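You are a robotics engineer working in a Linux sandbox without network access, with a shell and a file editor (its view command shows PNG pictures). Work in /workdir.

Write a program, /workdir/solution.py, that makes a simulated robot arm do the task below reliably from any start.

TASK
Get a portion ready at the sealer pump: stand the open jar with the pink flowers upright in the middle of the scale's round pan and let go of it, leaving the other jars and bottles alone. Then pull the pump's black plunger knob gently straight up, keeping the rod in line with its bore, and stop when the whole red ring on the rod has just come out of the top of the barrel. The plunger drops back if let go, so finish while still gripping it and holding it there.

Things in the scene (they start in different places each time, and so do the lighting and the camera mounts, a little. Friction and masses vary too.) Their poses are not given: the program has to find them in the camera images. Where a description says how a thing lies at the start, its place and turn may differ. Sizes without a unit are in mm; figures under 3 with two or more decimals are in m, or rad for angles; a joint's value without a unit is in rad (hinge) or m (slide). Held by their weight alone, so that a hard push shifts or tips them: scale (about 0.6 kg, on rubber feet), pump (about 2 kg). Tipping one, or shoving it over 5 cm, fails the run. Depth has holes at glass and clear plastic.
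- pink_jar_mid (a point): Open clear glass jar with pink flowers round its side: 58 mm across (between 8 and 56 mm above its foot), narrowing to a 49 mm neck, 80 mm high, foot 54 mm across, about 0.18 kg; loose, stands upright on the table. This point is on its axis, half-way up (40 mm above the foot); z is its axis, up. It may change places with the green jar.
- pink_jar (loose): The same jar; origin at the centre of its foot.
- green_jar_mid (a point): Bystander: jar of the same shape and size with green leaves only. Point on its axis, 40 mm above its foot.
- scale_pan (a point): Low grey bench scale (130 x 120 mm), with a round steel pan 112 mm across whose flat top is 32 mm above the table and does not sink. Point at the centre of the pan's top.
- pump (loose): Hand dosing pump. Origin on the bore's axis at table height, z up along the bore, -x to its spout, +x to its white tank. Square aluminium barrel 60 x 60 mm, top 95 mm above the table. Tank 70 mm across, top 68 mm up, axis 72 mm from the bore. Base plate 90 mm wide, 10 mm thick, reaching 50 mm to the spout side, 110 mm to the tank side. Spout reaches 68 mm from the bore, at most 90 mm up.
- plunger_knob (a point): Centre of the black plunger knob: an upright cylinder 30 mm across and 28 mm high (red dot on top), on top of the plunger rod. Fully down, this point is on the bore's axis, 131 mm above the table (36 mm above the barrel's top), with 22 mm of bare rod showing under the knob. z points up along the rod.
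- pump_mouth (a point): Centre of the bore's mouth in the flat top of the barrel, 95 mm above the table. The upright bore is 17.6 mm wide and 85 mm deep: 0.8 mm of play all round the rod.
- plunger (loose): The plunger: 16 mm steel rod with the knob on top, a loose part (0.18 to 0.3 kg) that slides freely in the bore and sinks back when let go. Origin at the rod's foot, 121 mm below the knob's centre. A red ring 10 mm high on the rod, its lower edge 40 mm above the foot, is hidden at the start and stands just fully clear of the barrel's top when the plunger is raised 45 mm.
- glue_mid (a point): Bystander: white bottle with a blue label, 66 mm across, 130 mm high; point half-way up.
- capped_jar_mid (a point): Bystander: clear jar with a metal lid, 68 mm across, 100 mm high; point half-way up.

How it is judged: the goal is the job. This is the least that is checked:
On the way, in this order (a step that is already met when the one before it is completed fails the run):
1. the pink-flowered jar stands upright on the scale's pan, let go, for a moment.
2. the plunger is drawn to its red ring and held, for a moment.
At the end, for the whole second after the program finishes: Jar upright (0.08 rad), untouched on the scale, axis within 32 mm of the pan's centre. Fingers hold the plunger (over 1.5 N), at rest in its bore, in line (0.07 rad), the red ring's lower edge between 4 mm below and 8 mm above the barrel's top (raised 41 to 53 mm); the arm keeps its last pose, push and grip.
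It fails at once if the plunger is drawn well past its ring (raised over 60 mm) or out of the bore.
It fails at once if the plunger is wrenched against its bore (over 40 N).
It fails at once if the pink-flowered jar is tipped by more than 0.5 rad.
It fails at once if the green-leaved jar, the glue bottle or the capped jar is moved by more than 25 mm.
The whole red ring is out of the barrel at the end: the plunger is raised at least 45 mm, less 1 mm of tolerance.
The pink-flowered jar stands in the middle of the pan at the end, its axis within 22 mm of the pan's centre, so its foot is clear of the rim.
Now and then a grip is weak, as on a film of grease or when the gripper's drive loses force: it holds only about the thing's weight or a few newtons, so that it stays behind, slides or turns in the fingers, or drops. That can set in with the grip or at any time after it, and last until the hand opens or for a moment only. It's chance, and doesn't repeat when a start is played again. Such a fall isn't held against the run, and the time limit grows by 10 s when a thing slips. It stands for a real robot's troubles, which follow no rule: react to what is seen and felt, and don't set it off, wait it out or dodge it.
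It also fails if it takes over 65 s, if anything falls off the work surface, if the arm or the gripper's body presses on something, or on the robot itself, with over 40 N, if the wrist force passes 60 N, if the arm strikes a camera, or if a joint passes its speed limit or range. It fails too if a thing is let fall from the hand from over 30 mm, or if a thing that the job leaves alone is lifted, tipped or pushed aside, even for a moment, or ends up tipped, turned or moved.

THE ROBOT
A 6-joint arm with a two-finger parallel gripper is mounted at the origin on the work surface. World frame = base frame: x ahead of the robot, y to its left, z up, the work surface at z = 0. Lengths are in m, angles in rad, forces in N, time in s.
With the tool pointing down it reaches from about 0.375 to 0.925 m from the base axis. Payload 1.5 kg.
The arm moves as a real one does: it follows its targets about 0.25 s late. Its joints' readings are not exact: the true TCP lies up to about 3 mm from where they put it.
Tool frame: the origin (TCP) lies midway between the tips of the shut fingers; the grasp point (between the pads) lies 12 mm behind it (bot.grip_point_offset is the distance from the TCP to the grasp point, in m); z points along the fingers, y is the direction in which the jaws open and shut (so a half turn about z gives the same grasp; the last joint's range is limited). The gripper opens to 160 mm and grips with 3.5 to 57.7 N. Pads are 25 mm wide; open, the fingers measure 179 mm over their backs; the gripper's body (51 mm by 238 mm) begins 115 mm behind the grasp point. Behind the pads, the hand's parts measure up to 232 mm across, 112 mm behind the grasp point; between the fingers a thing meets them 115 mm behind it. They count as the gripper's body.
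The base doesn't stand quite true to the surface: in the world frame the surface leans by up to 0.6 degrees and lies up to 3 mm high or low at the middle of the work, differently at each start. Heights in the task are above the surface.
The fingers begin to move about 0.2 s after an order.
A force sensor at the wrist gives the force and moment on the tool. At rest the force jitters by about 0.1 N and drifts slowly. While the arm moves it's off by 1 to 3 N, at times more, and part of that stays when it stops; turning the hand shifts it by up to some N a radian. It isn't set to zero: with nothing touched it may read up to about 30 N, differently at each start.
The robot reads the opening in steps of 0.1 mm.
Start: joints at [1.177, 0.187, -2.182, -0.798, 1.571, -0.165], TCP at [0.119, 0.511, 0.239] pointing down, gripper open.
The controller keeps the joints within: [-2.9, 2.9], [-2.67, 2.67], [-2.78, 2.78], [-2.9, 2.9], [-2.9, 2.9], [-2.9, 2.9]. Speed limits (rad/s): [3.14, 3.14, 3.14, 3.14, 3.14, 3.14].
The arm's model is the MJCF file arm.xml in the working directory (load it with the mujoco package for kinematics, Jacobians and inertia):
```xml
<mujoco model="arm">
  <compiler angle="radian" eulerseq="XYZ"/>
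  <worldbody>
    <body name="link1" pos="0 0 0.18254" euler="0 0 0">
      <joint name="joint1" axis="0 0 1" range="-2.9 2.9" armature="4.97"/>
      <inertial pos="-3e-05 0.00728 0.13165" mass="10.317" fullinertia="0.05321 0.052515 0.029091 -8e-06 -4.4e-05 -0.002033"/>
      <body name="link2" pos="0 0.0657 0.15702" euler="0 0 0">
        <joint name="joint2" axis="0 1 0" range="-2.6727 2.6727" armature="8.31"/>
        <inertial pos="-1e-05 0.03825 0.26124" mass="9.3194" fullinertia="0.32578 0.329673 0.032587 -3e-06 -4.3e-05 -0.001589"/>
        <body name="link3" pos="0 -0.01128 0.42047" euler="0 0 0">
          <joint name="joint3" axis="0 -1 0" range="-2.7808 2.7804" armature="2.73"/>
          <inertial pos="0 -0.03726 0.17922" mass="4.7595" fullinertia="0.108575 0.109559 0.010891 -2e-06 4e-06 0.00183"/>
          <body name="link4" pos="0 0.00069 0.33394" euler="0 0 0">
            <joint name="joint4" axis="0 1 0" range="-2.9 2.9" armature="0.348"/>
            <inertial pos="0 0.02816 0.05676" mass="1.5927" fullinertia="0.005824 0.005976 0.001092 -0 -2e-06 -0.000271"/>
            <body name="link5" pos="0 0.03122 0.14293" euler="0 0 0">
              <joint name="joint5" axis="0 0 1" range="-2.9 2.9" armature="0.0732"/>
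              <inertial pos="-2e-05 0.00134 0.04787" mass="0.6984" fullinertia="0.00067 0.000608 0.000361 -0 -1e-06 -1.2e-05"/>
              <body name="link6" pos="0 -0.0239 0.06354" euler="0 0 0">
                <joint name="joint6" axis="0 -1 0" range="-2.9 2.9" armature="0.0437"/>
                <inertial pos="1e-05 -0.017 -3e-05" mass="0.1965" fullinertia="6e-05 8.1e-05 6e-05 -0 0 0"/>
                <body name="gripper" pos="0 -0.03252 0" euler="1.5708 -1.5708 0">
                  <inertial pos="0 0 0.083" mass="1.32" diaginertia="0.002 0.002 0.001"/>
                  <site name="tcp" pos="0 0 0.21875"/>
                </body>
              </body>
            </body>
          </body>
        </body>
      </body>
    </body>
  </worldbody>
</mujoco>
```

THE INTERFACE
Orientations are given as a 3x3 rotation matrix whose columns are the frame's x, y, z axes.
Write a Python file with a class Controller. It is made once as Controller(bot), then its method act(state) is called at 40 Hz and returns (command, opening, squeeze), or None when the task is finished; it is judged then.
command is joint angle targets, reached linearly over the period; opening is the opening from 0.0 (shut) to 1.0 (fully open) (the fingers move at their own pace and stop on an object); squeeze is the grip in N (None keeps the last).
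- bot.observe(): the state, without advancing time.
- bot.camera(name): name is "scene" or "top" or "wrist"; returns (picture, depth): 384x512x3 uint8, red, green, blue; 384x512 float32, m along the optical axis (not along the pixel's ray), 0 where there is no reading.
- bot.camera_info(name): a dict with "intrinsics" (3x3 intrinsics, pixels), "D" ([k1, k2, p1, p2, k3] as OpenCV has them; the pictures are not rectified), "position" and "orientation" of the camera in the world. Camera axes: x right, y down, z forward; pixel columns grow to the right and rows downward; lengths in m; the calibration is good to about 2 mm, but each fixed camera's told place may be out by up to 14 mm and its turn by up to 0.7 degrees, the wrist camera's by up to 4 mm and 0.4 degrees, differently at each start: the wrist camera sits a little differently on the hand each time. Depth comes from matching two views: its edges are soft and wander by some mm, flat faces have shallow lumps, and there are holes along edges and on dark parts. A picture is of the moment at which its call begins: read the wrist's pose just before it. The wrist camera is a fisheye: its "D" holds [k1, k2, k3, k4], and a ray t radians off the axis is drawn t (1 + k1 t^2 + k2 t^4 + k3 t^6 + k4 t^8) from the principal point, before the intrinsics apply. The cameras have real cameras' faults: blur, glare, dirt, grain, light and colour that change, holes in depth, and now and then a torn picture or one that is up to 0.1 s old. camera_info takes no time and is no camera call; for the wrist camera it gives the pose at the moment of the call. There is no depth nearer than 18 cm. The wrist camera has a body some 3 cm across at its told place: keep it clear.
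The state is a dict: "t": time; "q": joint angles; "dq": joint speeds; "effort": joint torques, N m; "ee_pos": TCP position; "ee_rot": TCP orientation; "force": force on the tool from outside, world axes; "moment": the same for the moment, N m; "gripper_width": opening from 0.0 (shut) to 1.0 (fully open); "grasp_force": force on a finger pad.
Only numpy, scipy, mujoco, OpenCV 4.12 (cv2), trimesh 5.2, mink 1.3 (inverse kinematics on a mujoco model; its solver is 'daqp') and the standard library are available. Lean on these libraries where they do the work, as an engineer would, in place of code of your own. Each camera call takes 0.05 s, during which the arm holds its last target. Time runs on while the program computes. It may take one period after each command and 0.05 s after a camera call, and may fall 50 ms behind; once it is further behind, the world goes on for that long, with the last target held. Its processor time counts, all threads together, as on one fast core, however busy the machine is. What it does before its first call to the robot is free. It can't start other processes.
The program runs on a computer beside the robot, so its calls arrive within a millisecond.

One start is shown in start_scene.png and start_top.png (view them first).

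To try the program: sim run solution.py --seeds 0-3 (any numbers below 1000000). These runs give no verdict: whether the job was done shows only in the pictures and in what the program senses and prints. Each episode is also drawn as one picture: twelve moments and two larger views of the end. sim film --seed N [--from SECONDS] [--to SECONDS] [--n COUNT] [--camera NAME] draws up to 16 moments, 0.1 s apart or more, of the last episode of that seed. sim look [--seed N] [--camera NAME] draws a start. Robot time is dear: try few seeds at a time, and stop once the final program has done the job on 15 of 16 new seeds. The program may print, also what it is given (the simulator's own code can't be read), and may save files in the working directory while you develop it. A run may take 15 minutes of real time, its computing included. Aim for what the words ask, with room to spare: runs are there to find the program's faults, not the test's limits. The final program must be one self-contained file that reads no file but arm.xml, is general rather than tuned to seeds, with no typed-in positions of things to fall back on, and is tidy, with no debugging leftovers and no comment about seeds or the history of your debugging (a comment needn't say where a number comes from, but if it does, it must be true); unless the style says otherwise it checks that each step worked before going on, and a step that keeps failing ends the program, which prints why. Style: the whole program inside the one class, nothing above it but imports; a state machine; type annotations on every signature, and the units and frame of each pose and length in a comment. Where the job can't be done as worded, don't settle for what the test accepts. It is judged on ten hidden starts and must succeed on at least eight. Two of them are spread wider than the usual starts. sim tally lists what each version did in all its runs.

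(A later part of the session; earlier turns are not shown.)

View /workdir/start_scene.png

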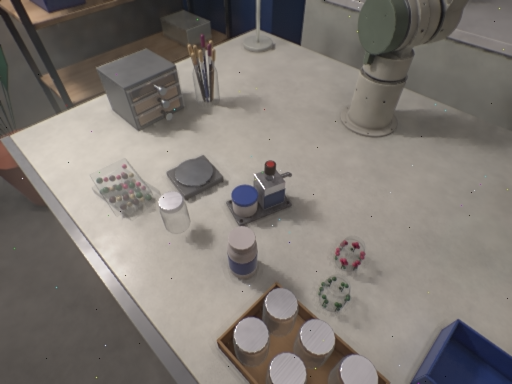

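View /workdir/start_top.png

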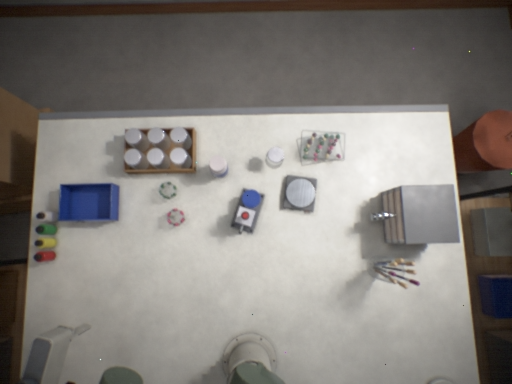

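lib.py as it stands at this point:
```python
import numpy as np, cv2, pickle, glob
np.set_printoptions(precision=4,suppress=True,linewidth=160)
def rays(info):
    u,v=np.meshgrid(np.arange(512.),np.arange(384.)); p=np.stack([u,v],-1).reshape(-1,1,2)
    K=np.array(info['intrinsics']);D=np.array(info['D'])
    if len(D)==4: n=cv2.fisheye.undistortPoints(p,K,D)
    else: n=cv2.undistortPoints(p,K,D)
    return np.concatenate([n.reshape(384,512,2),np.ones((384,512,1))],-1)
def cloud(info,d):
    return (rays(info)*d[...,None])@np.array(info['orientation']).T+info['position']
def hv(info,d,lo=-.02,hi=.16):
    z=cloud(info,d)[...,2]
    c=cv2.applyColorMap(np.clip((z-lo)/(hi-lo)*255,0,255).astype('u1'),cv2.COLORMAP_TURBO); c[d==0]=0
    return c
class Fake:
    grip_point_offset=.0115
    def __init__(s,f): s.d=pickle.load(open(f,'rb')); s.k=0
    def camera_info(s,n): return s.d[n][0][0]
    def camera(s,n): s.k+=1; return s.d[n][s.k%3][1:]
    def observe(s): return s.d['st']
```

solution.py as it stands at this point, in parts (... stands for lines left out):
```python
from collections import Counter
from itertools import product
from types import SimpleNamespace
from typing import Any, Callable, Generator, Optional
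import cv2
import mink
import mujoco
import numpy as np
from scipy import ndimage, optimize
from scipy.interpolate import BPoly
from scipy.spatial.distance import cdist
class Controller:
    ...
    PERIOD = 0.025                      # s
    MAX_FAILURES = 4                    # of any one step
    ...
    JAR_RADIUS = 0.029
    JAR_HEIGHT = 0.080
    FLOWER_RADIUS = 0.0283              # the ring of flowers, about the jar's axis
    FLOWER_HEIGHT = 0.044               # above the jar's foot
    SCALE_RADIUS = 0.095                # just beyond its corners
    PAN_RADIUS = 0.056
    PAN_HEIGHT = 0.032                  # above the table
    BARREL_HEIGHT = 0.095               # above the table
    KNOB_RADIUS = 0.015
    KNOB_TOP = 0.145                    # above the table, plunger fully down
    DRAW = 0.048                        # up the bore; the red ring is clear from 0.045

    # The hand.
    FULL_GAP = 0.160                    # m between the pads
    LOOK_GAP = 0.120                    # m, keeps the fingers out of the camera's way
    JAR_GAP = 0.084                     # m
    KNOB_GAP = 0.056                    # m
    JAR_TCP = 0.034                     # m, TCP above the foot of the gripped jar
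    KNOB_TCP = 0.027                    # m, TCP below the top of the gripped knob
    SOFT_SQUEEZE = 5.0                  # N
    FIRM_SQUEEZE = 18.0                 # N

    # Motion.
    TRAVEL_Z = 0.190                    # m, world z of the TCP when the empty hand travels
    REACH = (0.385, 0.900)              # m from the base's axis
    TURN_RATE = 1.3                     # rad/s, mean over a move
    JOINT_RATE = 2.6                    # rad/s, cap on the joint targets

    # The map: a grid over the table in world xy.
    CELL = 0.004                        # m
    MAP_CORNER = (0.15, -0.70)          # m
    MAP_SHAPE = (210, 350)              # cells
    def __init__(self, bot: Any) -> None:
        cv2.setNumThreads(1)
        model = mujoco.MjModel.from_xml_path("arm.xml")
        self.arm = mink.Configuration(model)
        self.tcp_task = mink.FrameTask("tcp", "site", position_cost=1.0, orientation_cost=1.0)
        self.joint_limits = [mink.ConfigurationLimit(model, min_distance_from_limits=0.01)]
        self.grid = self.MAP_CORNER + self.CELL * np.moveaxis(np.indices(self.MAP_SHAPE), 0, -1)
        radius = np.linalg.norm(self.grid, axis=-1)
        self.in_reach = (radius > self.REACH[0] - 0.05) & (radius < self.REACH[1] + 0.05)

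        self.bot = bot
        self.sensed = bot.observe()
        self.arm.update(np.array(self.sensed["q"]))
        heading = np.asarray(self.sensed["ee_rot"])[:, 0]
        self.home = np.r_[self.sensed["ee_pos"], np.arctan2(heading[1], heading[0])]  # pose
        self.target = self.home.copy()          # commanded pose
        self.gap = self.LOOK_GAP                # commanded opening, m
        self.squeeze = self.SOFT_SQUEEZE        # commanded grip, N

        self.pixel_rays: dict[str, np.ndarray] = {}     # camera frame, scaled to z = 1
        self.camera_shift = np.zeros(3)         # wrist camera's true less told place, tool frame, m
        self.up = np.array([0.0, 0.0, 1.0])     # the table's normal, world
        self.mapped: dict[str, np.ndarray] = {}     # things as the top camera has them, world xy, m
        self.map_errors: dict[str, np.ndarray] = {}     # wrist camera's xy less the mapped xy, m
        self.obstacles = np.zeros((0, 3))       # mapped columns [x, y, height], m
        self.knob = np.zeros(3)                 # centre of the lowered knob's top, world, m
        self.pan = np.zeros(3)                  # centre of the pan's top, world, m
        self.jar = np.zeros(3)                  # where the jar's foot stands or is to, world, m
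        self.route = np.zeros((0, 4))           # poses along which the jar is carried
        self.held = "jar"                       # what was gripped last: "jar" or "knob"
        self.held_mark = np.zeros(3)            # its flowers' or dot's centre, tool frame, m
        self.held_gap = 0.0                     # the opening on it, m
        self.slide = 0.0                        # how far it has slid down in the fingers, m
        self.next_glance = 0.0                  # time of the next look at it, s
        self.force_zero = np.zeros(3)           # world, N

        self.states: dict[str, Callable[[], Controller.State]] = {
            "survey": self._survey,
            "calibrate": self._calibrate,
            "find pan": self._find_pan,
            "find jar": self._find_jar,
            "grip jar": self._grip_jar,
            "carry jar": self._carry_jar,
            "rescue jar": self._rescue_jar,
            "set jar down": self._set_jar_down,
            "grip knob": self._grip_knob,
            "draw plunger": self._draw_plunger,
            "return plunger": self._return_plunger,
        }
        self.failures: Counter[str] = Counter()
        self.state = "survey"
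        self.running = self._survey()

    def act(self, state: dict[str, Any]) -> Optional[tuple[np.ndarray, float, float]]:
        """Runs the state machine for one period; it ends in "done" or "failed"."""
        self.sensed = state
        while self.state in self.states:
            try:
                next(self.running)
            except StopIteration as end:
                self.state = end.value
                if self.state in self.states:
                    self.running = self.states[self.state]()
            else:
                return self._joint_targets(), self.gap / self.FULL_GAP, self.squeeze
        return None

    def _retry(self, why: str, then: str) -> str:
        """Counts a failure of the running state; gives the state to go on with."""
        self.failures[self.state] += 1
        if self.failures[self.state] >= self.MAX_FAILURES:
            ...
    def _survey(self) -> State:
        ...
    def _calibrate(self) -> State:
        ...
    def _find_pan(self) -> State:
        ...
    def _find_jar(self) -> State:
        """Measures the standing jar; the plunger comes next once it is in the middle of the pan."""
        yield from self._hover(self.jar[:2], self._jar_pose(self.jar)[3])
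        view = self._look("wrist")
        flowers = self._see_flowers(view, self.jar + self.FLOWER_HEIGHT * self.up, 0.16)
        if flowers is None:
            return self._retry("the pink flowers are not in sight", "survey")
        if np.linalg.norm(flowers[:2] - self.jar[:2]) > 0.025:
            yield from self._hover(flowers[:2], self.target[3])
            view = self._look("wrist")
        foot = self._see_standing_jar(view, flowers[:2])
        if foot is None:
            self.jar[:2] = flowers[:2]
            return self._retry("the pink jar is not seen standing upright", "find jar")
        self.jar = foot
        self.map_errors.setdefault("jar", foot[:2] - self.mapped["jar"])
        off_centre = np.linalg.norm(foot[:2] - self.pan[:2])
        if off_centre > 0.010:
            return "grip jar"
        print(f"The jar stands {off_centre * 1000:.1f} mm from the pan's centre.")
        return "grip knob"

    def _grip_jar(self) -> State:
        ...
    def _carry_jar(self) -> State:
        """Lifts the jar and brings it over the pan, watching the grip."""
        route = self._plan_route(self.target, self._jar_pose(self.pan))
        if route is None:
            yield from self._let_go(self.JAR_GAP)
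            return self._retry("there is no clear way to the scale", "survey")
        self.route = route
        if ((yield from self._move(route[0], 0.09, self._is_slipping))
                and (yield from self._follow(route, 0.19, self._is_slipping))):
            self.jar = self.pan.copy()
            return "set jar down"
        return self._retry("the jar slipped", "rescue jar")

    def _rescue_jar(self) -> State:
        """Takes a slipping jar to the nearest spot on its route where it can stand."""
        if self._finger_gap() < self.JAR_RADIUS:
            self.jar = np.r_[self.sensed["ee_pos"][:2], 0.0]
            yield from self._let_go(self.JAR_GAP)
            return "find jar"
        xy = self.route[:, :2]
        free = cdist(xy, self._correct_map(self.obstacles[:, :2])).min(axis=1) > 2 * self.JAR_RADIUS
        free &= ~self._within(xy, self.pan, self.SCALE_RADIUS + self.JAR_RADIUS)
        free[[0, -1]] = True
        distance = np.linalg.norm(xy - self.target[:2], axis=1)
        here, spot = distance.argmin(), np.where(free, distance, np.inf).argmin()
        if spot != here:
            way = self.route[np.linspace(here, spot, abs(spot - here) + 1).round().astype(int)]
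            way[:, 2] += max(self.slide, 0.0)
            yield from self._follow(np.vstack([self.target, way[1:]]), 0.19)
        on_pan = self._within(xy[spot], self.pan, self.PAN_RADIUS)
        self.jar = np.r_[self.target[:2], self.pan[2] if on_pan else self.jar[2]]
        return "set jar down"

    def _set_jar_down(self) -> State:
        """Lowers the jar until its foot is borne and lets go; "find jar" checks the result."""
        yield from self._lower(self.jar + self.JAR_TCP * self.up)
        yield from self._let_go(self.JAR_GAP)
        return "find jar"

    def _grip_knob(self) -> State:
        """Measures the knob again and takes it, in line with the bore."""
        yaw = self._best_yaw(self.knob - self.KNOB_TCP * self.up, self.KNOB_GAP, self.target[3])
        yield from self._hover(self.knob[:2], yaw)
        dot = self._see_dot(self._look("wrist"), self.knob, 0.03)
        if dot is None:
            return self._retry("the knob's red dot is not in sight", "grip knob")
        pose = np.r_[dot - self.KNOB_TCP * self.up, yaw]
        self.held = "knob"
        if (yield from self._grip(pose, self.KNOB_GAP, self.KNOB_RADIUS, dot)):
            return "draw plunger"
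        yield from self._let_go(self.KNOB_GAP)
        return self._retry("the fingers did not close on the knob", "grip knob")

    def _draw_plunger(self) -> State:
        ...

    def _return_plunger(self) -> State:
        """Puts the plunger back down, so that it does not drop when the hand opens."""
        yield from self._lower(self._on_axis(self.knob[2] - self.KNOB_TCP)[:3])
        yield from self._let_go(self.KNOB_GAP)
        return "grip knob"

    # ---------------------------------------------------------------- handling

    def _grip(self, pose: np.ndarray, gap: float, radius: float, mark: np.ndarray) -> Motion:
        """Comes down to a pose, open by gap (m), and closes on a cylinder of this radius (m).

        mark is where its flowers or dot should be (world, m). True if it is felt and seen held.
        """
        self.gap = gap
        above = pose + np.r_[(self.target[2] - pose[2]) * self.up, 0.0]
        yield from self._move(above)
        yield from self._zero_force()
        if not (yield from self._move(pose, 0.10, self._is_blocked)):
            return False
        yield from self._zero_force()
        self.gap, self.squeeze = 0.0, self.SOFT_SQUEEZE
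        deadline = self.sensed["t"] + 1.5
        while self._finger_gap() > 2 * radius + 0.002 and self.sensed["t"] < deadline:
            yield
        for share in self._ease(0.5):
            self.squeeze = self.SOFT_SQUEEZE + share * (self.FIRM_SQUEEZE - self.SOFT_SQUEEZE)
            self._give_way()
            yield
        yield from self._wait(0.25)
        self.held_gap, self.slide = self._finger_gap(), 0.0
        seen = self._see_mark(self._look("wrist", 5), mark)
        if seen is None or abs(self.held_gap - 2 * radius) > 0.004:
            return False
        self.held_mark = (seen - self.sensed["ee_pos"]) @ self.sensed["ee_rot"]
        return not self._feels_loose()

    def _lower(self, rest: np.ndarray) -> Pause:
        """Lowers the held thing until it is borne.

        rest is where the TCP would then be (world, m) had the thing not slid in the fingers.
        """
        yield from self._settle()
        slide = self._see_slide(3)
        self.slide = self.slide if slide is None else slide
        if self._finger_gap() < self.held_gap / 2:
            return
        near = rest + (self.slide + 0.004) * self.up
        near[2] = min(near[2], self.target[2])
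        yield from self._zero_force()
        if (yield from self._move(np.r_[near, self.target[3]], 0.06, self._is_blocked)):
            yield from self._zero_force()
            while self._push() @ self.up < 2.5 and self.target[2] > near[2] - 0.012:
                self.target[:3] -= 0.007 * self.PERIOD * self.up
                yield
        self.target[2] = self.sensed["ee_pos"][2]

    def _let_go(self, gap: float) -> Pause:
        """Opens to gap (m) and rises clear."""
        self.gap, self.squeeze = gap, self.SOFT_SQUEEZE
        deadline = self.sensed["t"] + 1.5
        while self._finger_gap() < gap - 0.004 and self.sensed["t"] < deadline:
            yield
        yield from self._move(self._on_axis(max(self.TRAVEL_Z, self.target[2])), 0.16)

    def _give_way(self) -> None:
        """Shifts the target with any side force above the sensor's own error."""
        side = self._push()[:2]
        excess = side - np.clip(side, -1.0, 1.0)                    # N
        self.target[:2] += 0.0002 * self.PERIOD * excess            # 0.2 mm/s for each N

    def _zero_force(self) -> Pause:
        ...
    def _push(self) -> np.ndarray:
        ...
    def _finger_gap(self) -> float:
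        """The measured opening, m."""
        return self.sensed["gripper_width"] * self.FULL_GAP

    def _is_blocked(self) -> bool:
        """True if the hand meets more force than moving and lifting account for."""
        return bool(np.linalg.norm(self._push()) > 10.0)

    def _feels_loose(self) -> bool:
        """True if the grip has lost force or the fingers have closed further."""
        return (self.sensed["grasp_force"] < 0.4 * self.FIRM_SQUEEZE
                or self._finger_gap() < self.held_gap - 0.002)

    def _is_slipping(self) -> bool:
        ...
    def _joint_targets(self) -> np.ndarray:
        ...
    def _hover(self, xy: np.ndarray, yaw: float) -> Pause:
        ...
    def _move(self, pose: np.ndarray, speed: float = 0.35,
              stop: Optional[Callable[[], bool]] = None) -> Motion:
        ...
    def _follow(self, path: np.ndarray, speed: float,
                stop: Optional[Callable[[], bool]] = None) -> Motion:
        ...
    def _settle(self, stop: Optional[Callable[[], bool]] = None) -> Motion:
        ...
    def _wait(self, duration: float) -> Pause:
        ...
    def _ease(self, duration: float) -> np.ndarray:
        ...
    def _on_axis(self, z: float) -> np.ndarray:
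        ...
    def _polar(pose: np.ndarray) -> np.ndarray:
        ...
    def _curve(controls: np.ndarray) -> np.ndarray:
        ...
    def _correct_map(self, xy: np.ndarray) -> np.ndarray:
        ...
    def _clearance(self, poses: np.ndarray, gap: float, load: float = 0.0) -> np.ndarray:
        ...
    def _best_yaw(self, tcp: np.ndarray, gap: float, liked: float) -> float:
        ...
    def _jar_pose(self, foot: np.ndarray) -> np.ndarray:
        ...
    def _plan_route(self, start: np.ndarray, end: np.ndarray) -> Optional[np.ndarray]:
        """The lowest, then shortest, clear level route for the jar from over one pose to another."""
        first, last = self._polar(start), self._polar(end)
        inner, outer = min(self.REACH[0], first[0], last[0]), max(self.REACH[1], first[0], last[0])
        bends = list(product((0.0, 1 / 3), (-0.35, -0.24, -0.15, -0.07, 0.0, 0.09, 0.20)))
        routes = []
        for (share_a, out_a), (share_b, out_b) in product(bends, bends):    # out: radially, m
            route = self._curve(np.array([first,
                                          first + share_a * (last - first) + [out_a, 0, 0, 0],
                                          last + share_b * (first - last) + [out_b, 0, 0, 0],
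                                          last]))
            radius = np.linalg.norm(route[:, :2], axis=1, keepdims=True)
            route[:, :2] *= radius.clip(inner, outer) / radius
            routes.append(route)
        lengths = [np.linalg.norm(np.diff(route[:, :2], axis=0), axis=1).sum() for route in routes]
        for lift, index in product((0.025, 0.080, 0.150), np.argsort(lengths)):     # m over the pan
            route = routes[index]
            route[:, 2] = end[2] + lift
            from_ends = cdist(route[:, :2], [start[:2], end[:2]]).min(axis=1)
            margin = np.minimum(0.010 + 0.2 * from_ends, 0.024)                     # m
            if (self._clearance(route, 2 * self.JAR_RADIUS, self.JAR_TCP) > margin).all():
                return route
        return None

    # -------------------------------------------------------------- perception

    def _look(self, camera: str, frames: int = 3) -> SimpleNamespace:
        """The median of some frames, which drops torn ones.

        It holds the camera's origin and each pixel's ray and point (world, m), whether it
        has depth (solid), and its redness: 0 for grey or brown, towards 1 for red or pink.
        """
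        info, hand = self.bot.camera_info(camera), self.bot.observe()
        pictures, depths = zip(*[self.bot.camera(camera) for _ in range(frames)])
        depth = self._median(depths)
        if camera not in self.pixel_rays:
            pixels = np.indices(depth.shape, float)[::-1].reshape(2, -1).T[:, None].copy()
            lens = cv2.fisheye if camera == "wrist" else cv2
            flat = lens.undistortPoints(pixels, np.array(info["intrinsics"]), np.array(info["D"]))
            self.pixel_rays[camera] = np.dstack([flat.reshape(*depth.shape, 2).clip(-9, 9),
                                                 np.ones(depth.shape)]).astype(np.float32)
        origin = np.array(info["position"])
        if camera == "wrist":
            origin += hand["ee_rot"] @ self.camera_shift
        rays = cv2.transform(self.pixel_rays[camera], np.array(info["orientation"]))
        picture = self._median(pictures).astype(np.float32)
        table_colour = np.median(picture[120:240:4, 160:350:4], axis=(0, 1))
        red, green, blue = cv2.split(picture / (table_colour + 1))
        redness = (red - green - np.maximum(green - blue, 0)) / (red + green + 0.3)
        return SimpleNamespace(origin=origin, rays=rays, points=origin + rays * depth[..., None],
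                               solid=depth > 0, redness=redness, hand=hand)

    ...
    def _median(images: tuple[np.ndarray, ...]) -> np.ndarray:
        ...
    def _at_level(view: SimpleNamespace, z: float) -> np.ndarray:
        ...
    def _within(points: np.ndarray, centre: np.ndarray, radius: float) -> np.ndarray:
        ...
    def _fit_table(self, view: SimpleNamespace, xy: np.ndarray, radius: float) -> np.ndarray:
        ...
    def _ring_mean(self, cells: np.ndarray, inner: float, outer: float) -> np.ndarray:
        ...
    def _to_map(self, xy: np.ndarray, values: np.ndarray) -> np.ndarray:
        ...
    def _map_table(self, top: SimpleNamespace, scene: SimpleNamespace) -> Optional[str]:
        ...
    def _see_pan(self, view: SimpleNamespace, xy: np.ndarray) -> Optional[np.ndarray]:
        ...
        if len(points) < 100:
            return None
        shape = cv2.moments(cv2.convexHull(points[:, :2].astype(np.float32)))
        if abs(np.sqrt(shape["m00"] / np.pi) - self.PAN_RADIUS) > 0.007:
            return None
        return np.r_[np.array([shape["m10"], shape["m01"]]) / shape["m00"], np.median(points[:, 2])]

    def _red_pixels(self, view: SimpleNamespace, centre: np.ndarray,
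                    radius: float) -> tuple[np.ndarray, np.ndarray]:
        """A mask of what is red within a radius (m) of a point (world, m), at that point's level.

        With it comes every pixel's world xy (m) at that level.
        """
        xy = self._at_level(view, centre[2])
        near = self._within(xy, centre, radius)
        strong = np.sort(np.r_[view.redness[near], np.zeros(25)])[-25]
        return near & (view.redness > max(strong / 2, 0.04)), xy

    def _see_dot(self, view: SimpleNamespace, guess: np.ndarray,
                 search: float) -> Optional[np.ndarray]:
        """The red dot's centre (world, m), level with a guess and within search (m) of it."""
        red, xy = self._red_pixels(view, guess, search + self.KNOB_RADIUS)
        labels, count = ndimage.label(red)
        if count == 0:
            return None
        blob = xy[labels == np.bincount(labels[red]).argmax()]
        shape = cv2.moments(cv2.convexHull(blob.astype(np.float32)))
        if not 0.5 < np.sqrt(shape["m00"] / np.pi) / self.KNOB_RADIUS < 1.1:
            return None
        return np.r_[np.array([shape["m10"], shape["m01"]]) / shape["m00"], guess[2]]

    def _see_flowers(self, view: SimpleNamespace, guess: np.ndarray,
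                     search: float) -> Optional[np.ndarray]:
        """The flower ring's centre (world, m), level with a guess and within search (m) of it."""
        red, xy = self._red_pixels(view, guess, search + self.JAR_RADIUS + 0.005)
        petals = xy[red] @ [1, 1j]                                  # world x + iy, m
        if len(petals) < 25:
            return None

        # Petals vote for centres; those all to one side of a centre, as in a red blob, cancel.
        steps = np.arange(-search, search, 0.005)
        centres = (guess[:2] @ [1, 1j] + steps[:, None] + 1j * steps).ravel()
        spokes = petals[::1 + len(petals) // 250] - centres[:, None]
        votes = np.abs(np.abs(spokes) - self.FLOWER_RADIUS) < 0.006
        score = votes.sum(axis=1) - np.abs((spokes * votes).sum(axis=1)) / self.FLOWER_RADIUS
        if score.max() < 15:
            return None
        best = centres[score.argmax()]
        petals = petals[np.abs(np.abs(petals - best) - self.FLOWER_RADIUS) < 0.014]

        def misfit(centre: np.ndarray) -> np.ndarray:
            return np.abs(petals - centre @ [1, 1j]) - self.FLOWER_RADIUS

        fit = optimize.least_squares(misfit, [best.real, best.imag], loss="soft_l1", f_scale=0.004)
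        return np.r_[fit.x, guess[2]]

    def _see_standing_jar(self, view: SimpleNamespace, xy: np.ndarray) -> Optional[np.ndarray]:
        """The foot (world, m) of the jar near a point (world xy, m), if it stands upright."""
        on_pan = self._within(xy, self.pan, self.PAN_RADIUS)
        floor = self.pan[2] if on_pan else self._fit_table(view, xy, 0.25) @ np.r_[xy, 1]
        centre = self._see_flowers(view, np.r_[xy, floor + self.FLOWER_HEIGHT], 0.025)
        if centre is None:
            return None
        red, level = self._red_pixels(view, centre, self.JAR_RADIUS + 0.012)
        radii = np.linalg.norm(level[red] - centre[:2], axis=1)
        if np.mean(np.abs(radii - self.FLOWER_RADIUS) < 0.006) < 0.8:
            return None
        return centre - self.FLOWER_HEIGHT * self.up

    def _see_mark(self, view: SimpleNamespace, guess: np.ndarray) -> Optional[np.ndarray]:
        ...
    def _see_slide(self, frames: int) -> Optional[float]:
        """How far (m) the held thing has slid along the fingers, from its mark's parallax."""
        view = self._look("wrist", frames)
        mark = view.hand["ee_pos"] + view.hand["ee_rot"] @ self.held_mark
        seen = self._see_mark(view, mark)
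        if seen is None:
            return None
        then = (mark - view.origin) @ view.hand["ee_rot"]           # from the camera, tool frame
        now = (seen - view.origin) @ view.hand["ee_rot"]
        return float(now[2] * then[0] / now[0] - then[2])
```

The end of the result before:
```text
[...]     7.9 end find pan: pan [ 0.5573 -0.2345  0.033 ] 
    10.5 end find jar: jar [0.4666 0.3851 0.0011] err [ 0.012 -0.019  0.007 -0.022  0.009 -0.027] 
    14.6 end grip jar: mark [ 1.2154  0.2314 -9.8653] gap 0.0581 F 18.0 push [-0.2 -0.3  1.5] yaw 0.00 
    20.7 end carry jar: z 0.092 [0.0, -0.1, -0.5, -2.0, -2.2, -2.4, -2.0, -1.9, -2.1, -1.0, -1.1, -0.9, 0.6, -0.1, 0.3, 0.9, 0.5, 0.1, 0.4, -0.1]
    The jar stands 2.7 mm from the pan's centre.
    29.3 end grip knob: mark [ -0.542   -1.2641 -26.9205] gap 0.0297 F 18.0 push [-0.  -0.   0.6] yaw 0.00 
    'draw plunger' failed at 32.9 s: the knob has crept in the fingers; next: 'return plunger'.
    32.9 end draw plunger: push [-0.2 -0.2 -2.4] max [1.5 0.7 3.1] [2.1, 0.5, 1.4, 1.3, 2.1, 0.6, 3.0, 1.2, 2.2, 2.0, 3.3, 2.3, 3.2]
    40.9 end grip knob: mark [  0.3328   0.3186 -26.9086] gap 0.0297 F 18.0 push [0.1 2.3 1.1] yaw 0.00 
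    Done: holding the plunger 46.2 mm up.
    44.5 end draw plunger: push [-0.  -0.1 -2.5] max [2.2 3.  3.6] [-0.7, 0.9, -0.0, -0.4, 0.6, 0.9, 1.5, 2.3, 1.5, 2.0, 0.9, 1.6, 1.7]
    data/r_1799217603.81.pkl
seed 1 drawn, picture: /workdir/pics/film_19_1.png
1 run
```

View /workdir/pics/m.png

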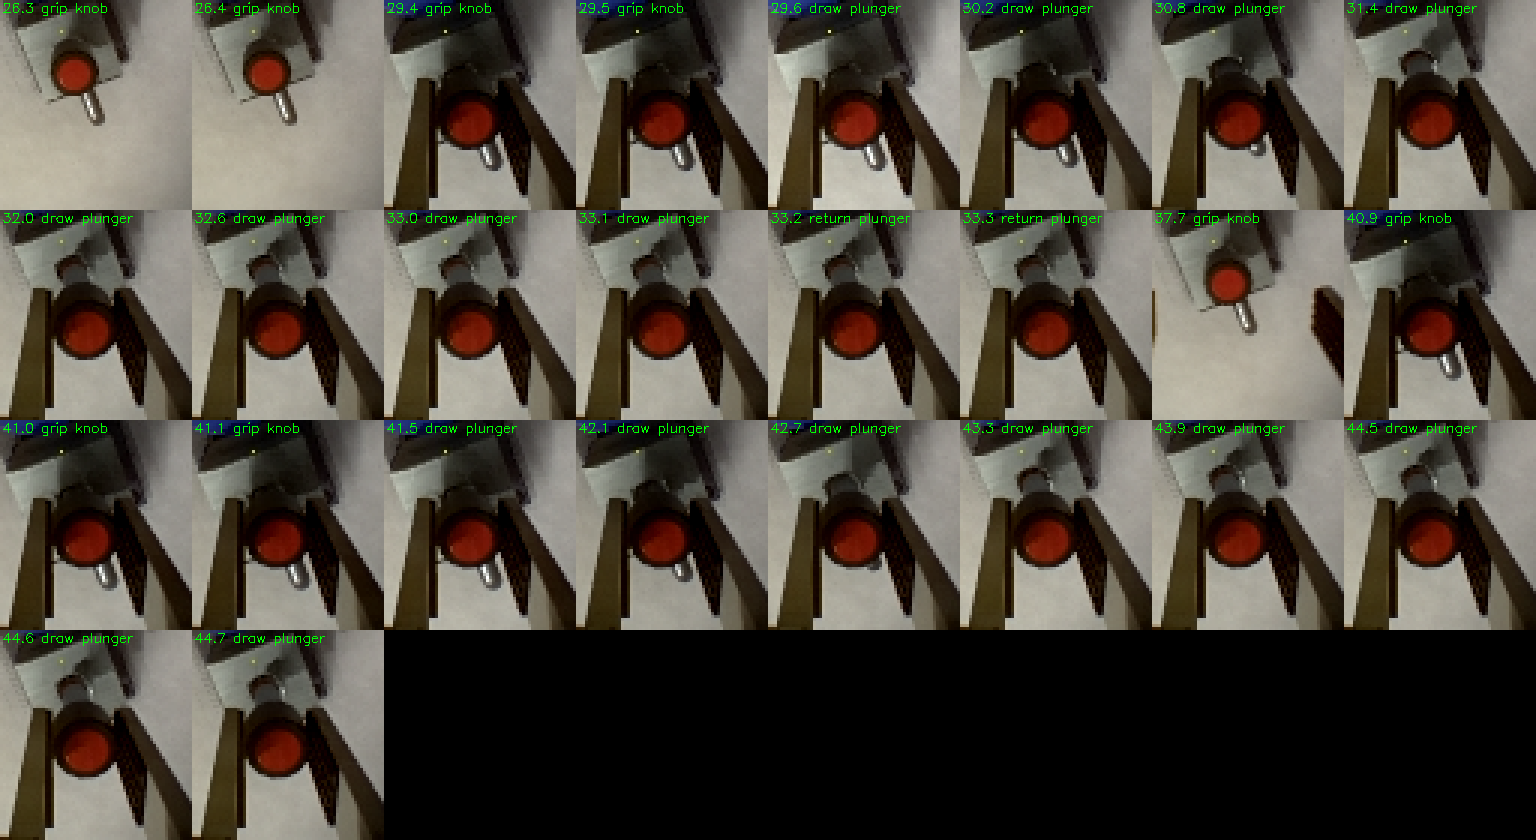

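```bash
cd /workdir; cat > an2.py <<'E'
from lib import *; import sys
from scipy import ndimage
log,pics,info=pickle.load(open(sorted(glob.glob('data/r_*'))[int(sys.argv[1])],'rb'))
for p in pics:
    if p[1]!='wrist' or p[2]['gripper_width']>.2: continue
    im=p[4][80:120,88:126].astype(float); d=p[5][80:120,88:126]/10
    r,g,b=im.transpose(2,0,1); x=r-g-np.maximum(g-b,0); s=np.sort(x.ravel())[-25]; m=x>s/2
    w=np.clip((x/s-.3)/.35,0,1); M=ndimage.binary_dilation(m,iterations=2); sr=np.median(r[m]); w2=np.clip((r/sr-.4)/.3,0,1)*ndimage.binary_dilation(m,iterations=1)
    print(round(p[2]['t'],1),np.array(ndimage.center_of_mass(w*M)).round(2),round((w*M).sum()),np.array(ndimage.center_of_mass(w2)).round(2),round(w2.sum()),(d[m]>0).sum(),np.median(d[m&(d>0)]))
for l in log[::2]:
    if l[1]=='set jar down': print(round(l[0]['t'],2),round(l[2][2],4),round(l[0]['ee_pos'][2],4),l[5].round(1),round(l[0]['gripper_width']*160,1),round(l[0]['grasp_force'],1))
E
python an2.py -1
```

```text
29.3 [20.29 18.88] 173 [20.8  18.73] 162 172 185.05
29.4 [20.27 18.87] 174 [20.82 18.75] 160 171 185.1
29.4 [20.29 18.83] 174 [20.83 18.74] 161 168 185.1
29.5 [20.29 18.9 ] 172 [20.81 18.76] 159 166 185.0
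29.5 [20.29 18.83] 175 [20.82 18.74] 161 170 185.2
29.6 [20.28 18.89] 164 [20.8  18.74] 165 158 185.2
29.9 [20.3  18.88] 175 [20.81 18.77] 160 172 185.0
30.2 [20.29 18.84] 173 [20.85 18.75] 161 168 185.2
30.5 [20.28 18.85] 175 [20.81 18.72] 163 172 185.2
30.8 [20.25 18.88] 174 [20.82 18.73] 162 170 185.1
31.1 [20.31 18.88] 174 [20.75 18.77] 160 168 185.0
31.4 [20.22 18.86] 174 [20.8  18.71] 165 168 185.2
31.7 [20.18 18.84] 169 [20.74 18.78] 164 163 184.9
32.0 [20.2  18.83] 174 [20.79 18.72] 165 171 185.0
32.3 [20.18 18.94] 174 [20.79 18.77] 161 167 185.1
32.6 [20.17 18.86] 175 [20.77 18.72] 165 169 185.1
32.9 [20.34 18.89] 172 [20.78 18.83] 157 165 185.1
33.0 [20.22 18.87] 169 [20.78 18.74] 166 163 185.2
33.0 [20.12 18.85] 173 [20.71 18.75] 165 170 185.1
33.1 [20.15 18.83] 173 [20.81 18.74] 163 168 185.14999999999998
33.1 [20.14 18.89] 175 [20.76 18.73] 162 170 185.0
33.2 [20.12 18.91] 173 [20.74 18.76] 163 168 185.2
33.2 [20.22 18.89] 175 [20.79 18.74] 162 169 185.0
33.3 [20.16 18.85] 173 [20.79 18.72] 164 170 185.2
40.9 [19.78 18.85] 176 [20.3  18.81] 162 169 184.9
40.9 [19.78 18.81] 169 [20.29 18.8 ] 166 162 185.0
41.0 [19.81 18.85] 176 [20.31 18.82] 162 171 184.7
41.0 [19.79 18.86] 176 [20.31 18.8 ] 161 169 185.0
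41.1 [19.81 18.86] 176 [20.33 18.83] 161 168 185.0
41.2 [19.79 18.86] 176 [20.29 18.79] 161 170 184.8
41.5 [19.81 18.82] 174 [20.3 18.8] 163 167 185.0
41.8 [19.87 18.79] 172 [20.4  18.86] 159 166 184.9
42.1 [19.84 18.86] 176 [20.37 18.82] 157 168 185.0
42.4 [19.74 18.89] 173 [20.33 18.78] 161 167 184.8
42.7 [19.73 18.84] 177 [20.28 18.76] 162 167 184.9
43.0 [19.72 18.81] 167 [20.29 18.79] 165 160 184.95
43.3 [19.7  18.86] 170 [20.28 18.78] 165 165 184.8
43.6 [19.71 18.81] 176 [20.29 18.74] 164 169 184.9
43.9 [19.73 18.84] 173 [20.27 18.75] 165 166 184.9
44.2 [19.73 18.9 ] 179 [20.3  18.79] 161 171 185.1
44.5 [19.67 18.83] 173 [20.28 18.78] 162 164 184.9
44.5 [19.85 18.84] 164 [20.25 18.76] 167 159 185.0
44.6 [19.69 18.83] 173 [20.27 18.75] 164 169 184.9
44.6 [19.7  18.81] 171 [20.24 18.75] 165 162 185.0
44.7 [19.69 18.86] 174 [20.28 18.78] 162 169 184.8
44.7 [19.7  18.83] 171 [20.28 18.75] 165 165 185.1
20.84 0.092 0.0919 [-0.2 -0.2 -2.2] 58.1 18.1
20.89 0.092 0.0919 [-0.3 -0.2 -2.4] 58.1 18.1
20.94 0.0908 0.0919 [ 0.1  0.1 -0.1] 58.1 18.1
20.99 0.0878 0.092 [ 0.1  0.1 -0.1] 58.1 18.1
21.04 0.0837 0.0919 [-0.1  0.1  0.3] 58.1 18.1
21.09 0.0792 0.0916 [0.  0.  0.4] 58.1 18.1
21.14 0.0751 0.0907 [-0.2  0.3  0.1] 58.1 18.1
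21.19 0.0721 0.0891 [-0.   0.4  0.1] 58.1 18.1
21.24 0.0709 0.0866 [ 0.  -0.2  0.3] 58.1 18.1
21.29 0.0709 0.0832 [0.7 0.3 0.1] 58.1 18.1
21.34 0.0709 0.0794 [ 0.4  0.2 -0.2] 58.1 18.1
21.39 0.0709 0.0759 [-0.3 -0.  -0.8] 58.1 18.1
21.44 0.0709 0.0734 [-0.1  0.  -0.9] 58.1 18.1
21.49 0.0709 0.0722 [-0.2  0.2 -0.8] 58.1 18.1
21.54 0.0709 0.0718 [ 0.   0.3 -0.2] 58.1 18.1
21.59 0.0709 0.0718 [0.3 0.1 0.1] 58.1 18.1
21.64 0.0709 0.0718 [0.3 0.3 0.2] 58.1 18.1
21.69 0.0709 0.0717 [0.1 0.3 0.2] 58.1 18.1
21.74 0.0709 0.0716 [-0.   0.1  0.1] 58.1 18.1
21.79 0.0706 0.0715 [ 0.2  0.2 -0.1] 58.1 18.1
21.84 0.0702 0.0714 [ 0.   0.1 -0. ] 58.1 18.1
21.89 0.0699 0.0713 [-0.1 -0.1 -0.1] 58.1 18.1
21.94 0.0695 0.0712 [ 0.  -0.  -0.1] 58.1 18.1
21.99 0.0692 0.071 [-0.1 -0.1  0. ] 58.1 18.1
22.04 0.0688 0.0707 [ 0.2 -0.  -0.1] 58.1 18.1
22.09 0.0685 0.0703 [ 0.2  0.1 -0.1] 58.1 18.1
22.14 0.0681 0.0699 [ 0.2  0.2 -0.3] 58.1 18.1
22.19 0.0678 0.0696 [ 0.1  0.2 -0.2] 58.1 18.1
22.24 0.0674 0.0692 [ 0.3  0.1 -0.1] 58.1 18.1
22.29 0.0671 0.0688 [ 0.2 -0.   0. ] 58.1 18.1
22.34 0.0667 0.0685 [ 0.  -0.   0.1] 58.1 18.1
22.39 0.0664 0.0682 [ 0.1  0.1 -0.1] 58.1 18.1
22.44 0.066 0.0678 [ 0.3 -0.   0. ] 58.1 18.1
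22.49 0.0657 0.0675 [-0.  -0.1  0.2] 58.1 18.1
22.54 0.0653 0.0672 [-0.3  0.3  1.9] 58.1 18.0
22.59 0.0672 0.0672 [-0.   0.3  2.9] 58.1 18.0
22.64 0.0672 0.0672 [-0.7  0.1  4.1] 58.4 5.0
22.69 0.0672 0.0672 [-0.4  0.2  5.9] 58.4 5.0
22.74 0.0672 0.0672 [ 0.1 -0.1  4. ] 58.4 5.0
22.79 0.0672 0.0672 [-0.1  0.2  5.1] 58.4 5.0
22.84 0.0672 0.0668 [0.3 0.2 2.6] 62.9 0.0
22.89 0.0672 0.0663 [0.2 0.3 1.8] 71.0 0.0
22.94 0.0672 0.0663 [0.1 0.3 2.2] 79.1 0.0
22.99 0.0687 0.0666 [0.3 0.1 2.3] 82.3 0.0
23.04 0.0728 0.0668 [0.  0.1 2.1] 83.4 0.0
23.09 0.0793 0.0669 [-0.   0.3  2. ] 83.8 0.0
23.14 0.0875 0.0671 [0.1 0.  1.5] 83.9 0.0
23.19 0.0973 0.0681 [ 0.5 -0.1  1.1] 84.0 0.0
23.24 0.1082 0.0705 [ 0.1 -0.1  1.2] 84.0 0.0
23.29 0.1197 0.0748 [0.  0.  1.5] 84.0 0.0
23.34 0.1316 0.081 [-1.2 -0.1  1. ] 84.0 0.0
23.39 0.1433 0.089 [-0.6 -0.   1.5] 84.0 0.0
23.44 0.1546 0.0981 [-0.2 -0.1  1.3] 84.0 0.0
23.49 0.165 0.1082 [ 0.4 -1.6  0.3] 84.0 0.0
23.54 0.174 0.1189 [0.  0.2 1.3] 84.0 0.0
23.59 0.1814 0.13 [-0.5 -0.3  2.9] 84.0 0.0
23.64 0.1868 0.1411 [-1.  -0.   1.7] 84.0 0.0
23.69 0.1896 0.1517 [0.1 0.3 2.4] 84.0 0.0
23.74 0.19 0.1616 [-0.1 -0.7  2.7] 84.0 0.0
23.79 0.19 0.1704 [ 0.3 -0.9  3.5] 84.0 0.0
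23.84 0.19 0.1775 [-0.2 -0.3  3.3] 84.0 0.0
23.89 0.19 0.1827 [0.3 0.  3.4] 84.0 0.0
23.94 0.19 0.1858 [0.5 0.1 3.2] 84.0 0.0
23.99 0.19 0.1871 [0.4 0.7 2.7] 84.0 0.0
24.04 0.19 0.1874 [0.1 0.3 2.1] 84.0 0.0
24.09 0.19 0.1875 [-0.   0.1  2. ] 84.0 0.0
24.14 0.19 0.1877 [-0.2  0.2  1.9] 84.0 0.0
24.19 0.19 0.188 [-0.  -0.1  2.3] 84.0 0.0
24.24 0.19 0.1883 [ 0.1 -0.2  2.1] 84.0 0.0
```

```bash
cd /workdir; cat > ed.py <<'E'
s=open('solution.py').read()
def rep(a,b):
    global s
    assert s.count(a)==1,(s.count(a),a)
    s=s.replace(a,b)
def between(a,b,new):
    global s
    i=s.index(a); j=s.index(b,i); s=s[:i]+new+s[j:]
def save(): open('solution.py','w').write(s)
E
python - <<'E'
from ed import *
rep("(red - green - np.maximum(green - blue, 0)) / (red + green + 0.3)","red - green - np.maximum(green - blue, 0)")
rep("its redness: 0 for grey or brown, towards 1 for red or pink.","its redness as a share of the table's brightness: about 0 for\n        grey or brown.")
between("    def _red_pixels","    def _see_flowers",'''    def _red_pixels(self, view: SimpleNamespace, centre: np.ndarray,
                    radius: float) -> tuple[np.ndarray, np.ndarray]:
        """Weights (0 to 1) of the red pixels within a radius (m) of a point (world, m).

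        With them comes every pixel's world xy (m) at that point's level.
        """
        xy = self._at_level(view, centre[2])
        near = self._within(xy, centre, radius)
        strong = np.sort(np.r_[view.redness[near], np.full(25, 0.1)])[-25]
        return near * np.clip(3 * view.redness / strong - 1, 0, 1), xy

    def _see_dot(self, view: SimpleNamespace, guess: np.ndarray,
                 search: float) -> Optional[np.ndarray]:
        """The red dot's centre (world, m), level with a guess and within search (m) of it."""
        red, xy = self._red_pixels(view, guess, search + self.KNOB_RADIUS)
        labels, count = ndimage.label(red)
        if count == 0:
            return None
        blob = labels == np.bincount(labels[red > 0], red[red > 0]).argmax()
        radius = np.sqrt(2 * xy[blob].var(axis=0).sum())
        if not 0.4 < radius / self.KNOB_RADIUS < 1.1:
            return None
        return np.r_[np.average(xy[blob], axis=0, weights=red[blob]), guess[2]]

''')
rep("petals = xy[red] @ [1, 1j]    ","petals = xy[red > 0] @ [1, 1j]")
rep("level[red] -","level[red > 0] -")
rep('''"""How far (m) the held thing has slid along the fingers, from its mark's parallax."""''','''"""How far (m) the held thing has slid along the fingers.

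        Depth tells on the knob's flat top; where there is none, the mark's parallax does.
        """''')
rep('''            return None
        then = ''','''            return None
        if self.held == "knob":
            top = view.solid & self._within(self._at_level(view, seen[2]), seen, 0.008)
            if top.sum() > 20:
                return float(np.median((mark - view.points[top]) @ self.up))
        then = ''')
rep("KNOB_TCP = 0.027","KNOB_TCP = 0.025")
rep('''            "grip knob": self''','''            "reach knob": self._reach_knob,
            "grip knob": self''')
rep('''centre.")
        return "grip knob"''','''centre.")
        return "reach knob"''')
between("    def _rescue_jar","    def _set_jar_down",'''    def _rescue_jar(self) -> State:
        """Takes a slipping jar to the nearest spot on its route where it can stand."""
        xy = self.route[:, :2]
        free = cdist(xy, self._correct_map(self.obstacles[:, :2])).min(axis=1) > 2 * self.JAR_RADIUS
        free &= ~self._within(xy, self.pan, self.SCALE_RADIUS + self.JAR_RADIUS)
        free[[0, -1]] = True
        distance = np.linalg.norm(xy - self.target[:2], axis=1)
        here = distance.argmin()
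        distance[:here] *= 2                    # turning back shakes the jar and loses ground
        spot = np.where(free, distance, np.inf).argmin()
        if spot != here:
            way = self.route[np.linspace(here, spot, abs(spot - here) + 1).round().astype(int)]
            way[:, 2] += max(self.slide, 0.0)
            yield from self._follow(np.vstack([self.target, way[1:]]), self.CARRY_SPEED,
                                    self._is_empty)
        floor = self.pan[2] - (self.target[:2] - self.pan[:2]) @ self.up[:2]
        if not self._within(self.target, self.pan, self.PAN_RADIUS):
            floor -= self.PAN_HEIGHT
        self.jar = np.r_[self.target[:2], floor]
        return "set jar down"

''')
rep("route, 0.19, self","route, self.CARRY_SPEED, self")
rep("    TURN_RATE =","    CARRY_SPEED = 0.19                  # m/s, mean over the jar's route\n    TURN_RATE =")
between("    def _grip_knob","    # ---------------------------------------------------------------- handling",'''    def _reach_knob(self) -> State:
        """Brings the hand over the knob, turned so that the fingers have room beside it."""
        yaw = self._best_yaw(self.knob - self.KNOB_TCP * self.up, self.KNOB_GAP, self.target[3])
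        self.gap = self.KNOB_GAP
        yield from self._move(np.r_[self.knob[:2], self.TRAVEL_Z, yaw])
        return "grip knob"

    def _grip_knob(self) -> State:
        """Measures the knob again and takes it, in line with the bore."""
        yield from self._settle()
        dot = self._see_dot(self._look("wrist"), self.knob, 0.03)
        if dot is None:
            return self._retry("the knob's red dot is not in sight", "reach knob")
        pose = np.r_[dot - self.KNOB_TCP * self.up, self.target[3]]
        self.held = "knob"
        if (yield from self._grip(pose, self.KNOB_GAP, self.KNOB_RADIUS, dot)):
            return "draw plunger"
        yield from self._let_go(self.KNOB_GAP)
        return self._retry("the fingers did not close on the knob", "grip knob")

    def _draw_plunger(self) -> State:
        """Pulls up the bore, giving way to side forces, then checks that the plunger stays up."""
        bottom = np.array(self.sensed["ee_pos"])
        rises = np.diff(self.DRAW * self._ease(2.0), prepend=0.0)   # m in each period
        for rise in np.r_[rises, np.zeros(round(0.5 / self.PERIOD))]:
            self.target[:3] += rise * self.up
            self._give_way()
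            yield
            if self._is_slipping():
                return self._retry("the knob slipped", "return plunger")
            if self._is_blocked():
                return self._retry("the plunger binds", "return plunger")
        earlier = self._see_slide(3)
        yield from self._wait(0.5)
        slide = self._see_slide(3)
        yield
        if None in (earlier, slide) or abs(slide - earlier) > 0.0006 or self._feels_loose():
            return self._retry("the knob creeps in the fingers", "return plunger")
        drawn = (self.sensed["ee_pos"] - bottom) @ self.up - slide
        if abs(drawn - self.DRAW) > 0.0022:
            return self._retry("the plunger is not at its ring", "return plunger")
        print(f"Done: holding the plunger {drawn * 1000:.1f} mm up.")
        return "done"

    def _return_plunger(self) -> State:
        """Puts the plunger back down, so that it does not drop when the hand opens."""
        yield from self._lower(self._on_axis(self.knob[2] - self.KNOB_TCP)[:3])
        yield from self._open(self.KNOB_GAP)
        return "grip knob"

''')
rep('''        yield from self._move(above)
''','''        yield from self._move(above)
''')
rep('''        if self._finger_gap() < self.held_gap / 2:
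            return
''','''        if self._is_empty():
            return
''')
rep('''        if (yield from self._move(np.r_[near, self.target[3]], 0.06, self._is_blocked)):''','''        speed = 0.02 if slide is None else 0.05                     # m/s
        if (yield from self._move(np.r_[near, self.target[3]], speed, self._is_blocked)):''')
between("    def _let_go","    def _give_way",'''    def _open(self, gap: float) -> Pause:
        """Opens the fingers to gap (m)."""
        self.gap = gap
        deadline = self.sensed["t"] + 1.5
        while self._finger_gap() < gap - 0.004 and self.sensed["t"] < deadline:
            yield

    def _let_go(self, gap: float) -> Pause:
        """Opens to gap (m) and rises clear."""
        yield from self._open(gap)
        yield from self._move(self._on_axis(max(self.TRAVEL_Z, self.target[2])), 0.16)

''')
rep('''    def _feels_loose''','''    def _is_empty(self) -> bool:
        """True if the held thing has left the fingers."""
        return self._finger_gap() < self.held_gap / 2

    def _feels_loose''')
save()
E
cat solution.py hook.py > dev.py; sim run dev.py --seeds 1,5,7,12
```

```text
seed 1: ran (35.06 s, 0.16 s of it while the program computed)
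  peaks (forces smoothed over 0.04 s; joint_speed as a share of its limit): {'wrist_N': 3.75, 'joint_speed': 0.76}
  printed:
    6.0 end calibrate: shift [ 2.7452  2.8557 -0.0002] up [ 0.0101 -0.0015  0.9999] knob [0.5334 0.0138 0.1457] 
    7.9 end find pan: pan [ 0.558 -0.234  0.033] 
    10.5 end find jar: jar [0.467  0.3853 0.0011] err [ 0.011 -0.018  0.008 -0.022  0.009 -0.027] 
    14.6 end grip jar: mark [ 0.4417 -0.2516 -9.854 ] gap 0.0581 F 18.0 push [-0.2 -0.4  1.6] yaw 0.00 
    20.7 end carry jar: z 0.092 [-0.1, -0.1, -0.4, 0.0, -0.9, 0.0, -0.5, -0.3, -0.2, 0.5, 0.6, 0.7, 1.2, 1.4, 1.5, 2.1, 2.1, 2.1, 1.3, 1.3]
    The jar stands 1.8 mm from the pan's centre.
    29.5 end grip knob: mark [ -0.2774   1.1482 -24.9257] gap 0.0297 F 18.0 push [0.  0.3 0.9] yaw 0.00 
    Done: holding the plunger 49.1 mm up.
    33.6 end draw plunger: push [-0.5  0.2 -2.1] max [1.6 0.6 2.9] [-1.3, -1.2, -1.2, -1.2, -1.1, -1.0, -1.2, -1.2, -1.1, -1.1, -1.2, -1.2]
    data/r_1799218506.24.pkl
seed 5: ran (34.43 s, 0.08 s of it while the program computed)
  peaks (forces smoothed over 0.04 s; joint_speed as a share of its limit): {'wrist_N': 6.64, 'joint_speed': 0.76}
  printed:
    6.4 end calibrate: shift [-2.6294 -1.1846  0.0001] up [ 0.0019 -0.0109  0.9999] knob [ 0.6229 -0.057   0.144 ] 
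    8.4 end find pan: pan [ 0.3801 -0.1973  0.03  ] 
    10.9 end find jar: jar [0.5608 0.3265 0.0023] err [-0.003 -0.005  0.002 -0.001 -0.005 -0.005] 
    14.9 end grip jar: mark [ 0.6431 -1.2628 -9.9082] gap 0.0572 F 18.0 push [-0.2 -0.1  0.8] yaw 0.00 
    20.2 end carry jar: z 0.089 [0.5, 0.3, -0.8, -1.2, -0.7, -0.8, -0.2, -0.5, 0.3, 0.3, 0.0, 0.3, -0.6, -1.4, -1.0, -0.4, -0.5, -0.5]
    The jar stands 1.6 mm from the pan's centre.
    28.9 end grip knob: mark [ -2.2485  -0.4728 -24.8825] gap 0.0297 F 18.0 push [ 0.  -0.   0.8] yaw 0.00 
    Done: holding the plunger 47.8 mm up.
    33.0 end draw plunger: push [ 0.  -0.  -2.5] max [2.  0.7 3.4] [0.1, 0.0, 0.1, -0.0, 0.2, 0.1, 0.1, 0.1, 0.1, 0.1, -0.0, 0.1]
    data/r_1799218504.62.pkl
seed 7: ran (33.87 s, 0.09 s of it while the program computed)
  peaks (forces smoothed over 0.04 s; joint_speed as a share of its limit): {'wrist_N': 3.38, 'joint_speed': 0.68}
  printed:
    6.4 end calibrate: shift [ 0.8687  0.6514 -0.0001] up [-0.0031 -0.0104  0.9999] knob [ 0.6137 -0.0667  0.1488] 
    8.5 end find pan: pan [ 0.5861 -0.2277  0.0345] 
    10.7 end find jar: jar [0.3644 0.2166 0.0047] err [-0.004  0.001 -0.004  0.     0.002  0.001] 
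    14.8 end grip jar: mark [ 1.0657 -0.5079 -9.9467] gap 0.0562 F 18.0 push [ 0.  -0.   0.5] yaw 0.00 
    19.9 end carry jar: z 0.093 [-0.0, 0.1, 0.0, 0.0, -0.0, 0.1, 0.1, -0.0, -0.1, 0.0, -0.0, -0.2, -0.2, -0.3, -0.2, -0.2, -0.3]
    The jar stands 0.7 mm from the pan's centre.
    28.3 end grip knob: mark [  0.3824  -0.0996 -24.8974] gap 0.0297 F 18.0 push [ 0.  -0.2  0.8] yaw 0.00 
    Done: holding the plunger 47.8 mm up.
    32.4 end draw plunger: push [ 0.1  0.1 -2.3] max [1.8 0.7 3.2] [-0.1, -0.1, 0.1, -0.1, -0.1, 0.0, -0.1, 0.0, 0.0, 0.1, -0.1, 0.1]
    data/r_1799218506.12.pkl
seed 12: ran (37.05 s, 0.3 s of it while the program computed)
  peaks (forces smoothed over 0.04 s; joint_speed as a share of its limit): {'wrist_N': 3.61, 'joint_speed': 0.76}
  printed:
    6.0 end calibrate: shift [-0.498   0.3262 -0.    ] up [-0.0047  0.0025  1.    ] knob [0.6005 0.0779 0.1486] 
    8.1 end find pan: pan [ 0.5227 -0.3347  0.0374] 
    10.8 end find jar: jar [0.5195 0.324  0.0018] err [-0.002 -0.01  -0.003 -0.007 -0.002 -0.016] 
    14.8 end grip jar: mark [-0.537   1.2769 -9.9187] gap 0.0583 F 18.0 push [-0.3 -0.1  1.3] yaw 0.00 
    21.6 end carry jar: z 0.151 [-0.1, 0.0, -0.3, 0.9, -0.2, 0.6, -0.4, -0.3, -0.2, 0.2, -0.3, 0.1, -0.9, 0.2, -0.1, 0.5, -0.3, 0.4, -0.3, 0.5, 0.9, 0.3]
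    The jar stands 0.8 mm from the pan's centre.
    31.5 end grip knob: mark [  2.6779   1.4851 -24.8881] gap 0.0297 F 18.0 push [-0.1  0.3  0.9] yaw 0.00 
    Done: holding the plunger 48.8 mm up.
    35.6 end draw plunger: push [ 0.1  0.1 -2.8] max [2.  0.8 3.4] [-0.8, -0.8, -0.8, -1.0, -0.7, -1.0, -0.8, -0.8, -0.6, -0.6, -0.9, -0.9]
    data/r_1799218509.84.pkl
seed 1 drawn, picture: /workdir/pics/film_23_1.png
seed 5 drawn, picture: /workdir/pics/film_23_5.png
seed 7 drawn, picture: /workdir/pics/film_23_7.png
seed 12 drawn, picture: /workdir/pics/film_23_12.png
4 run
```

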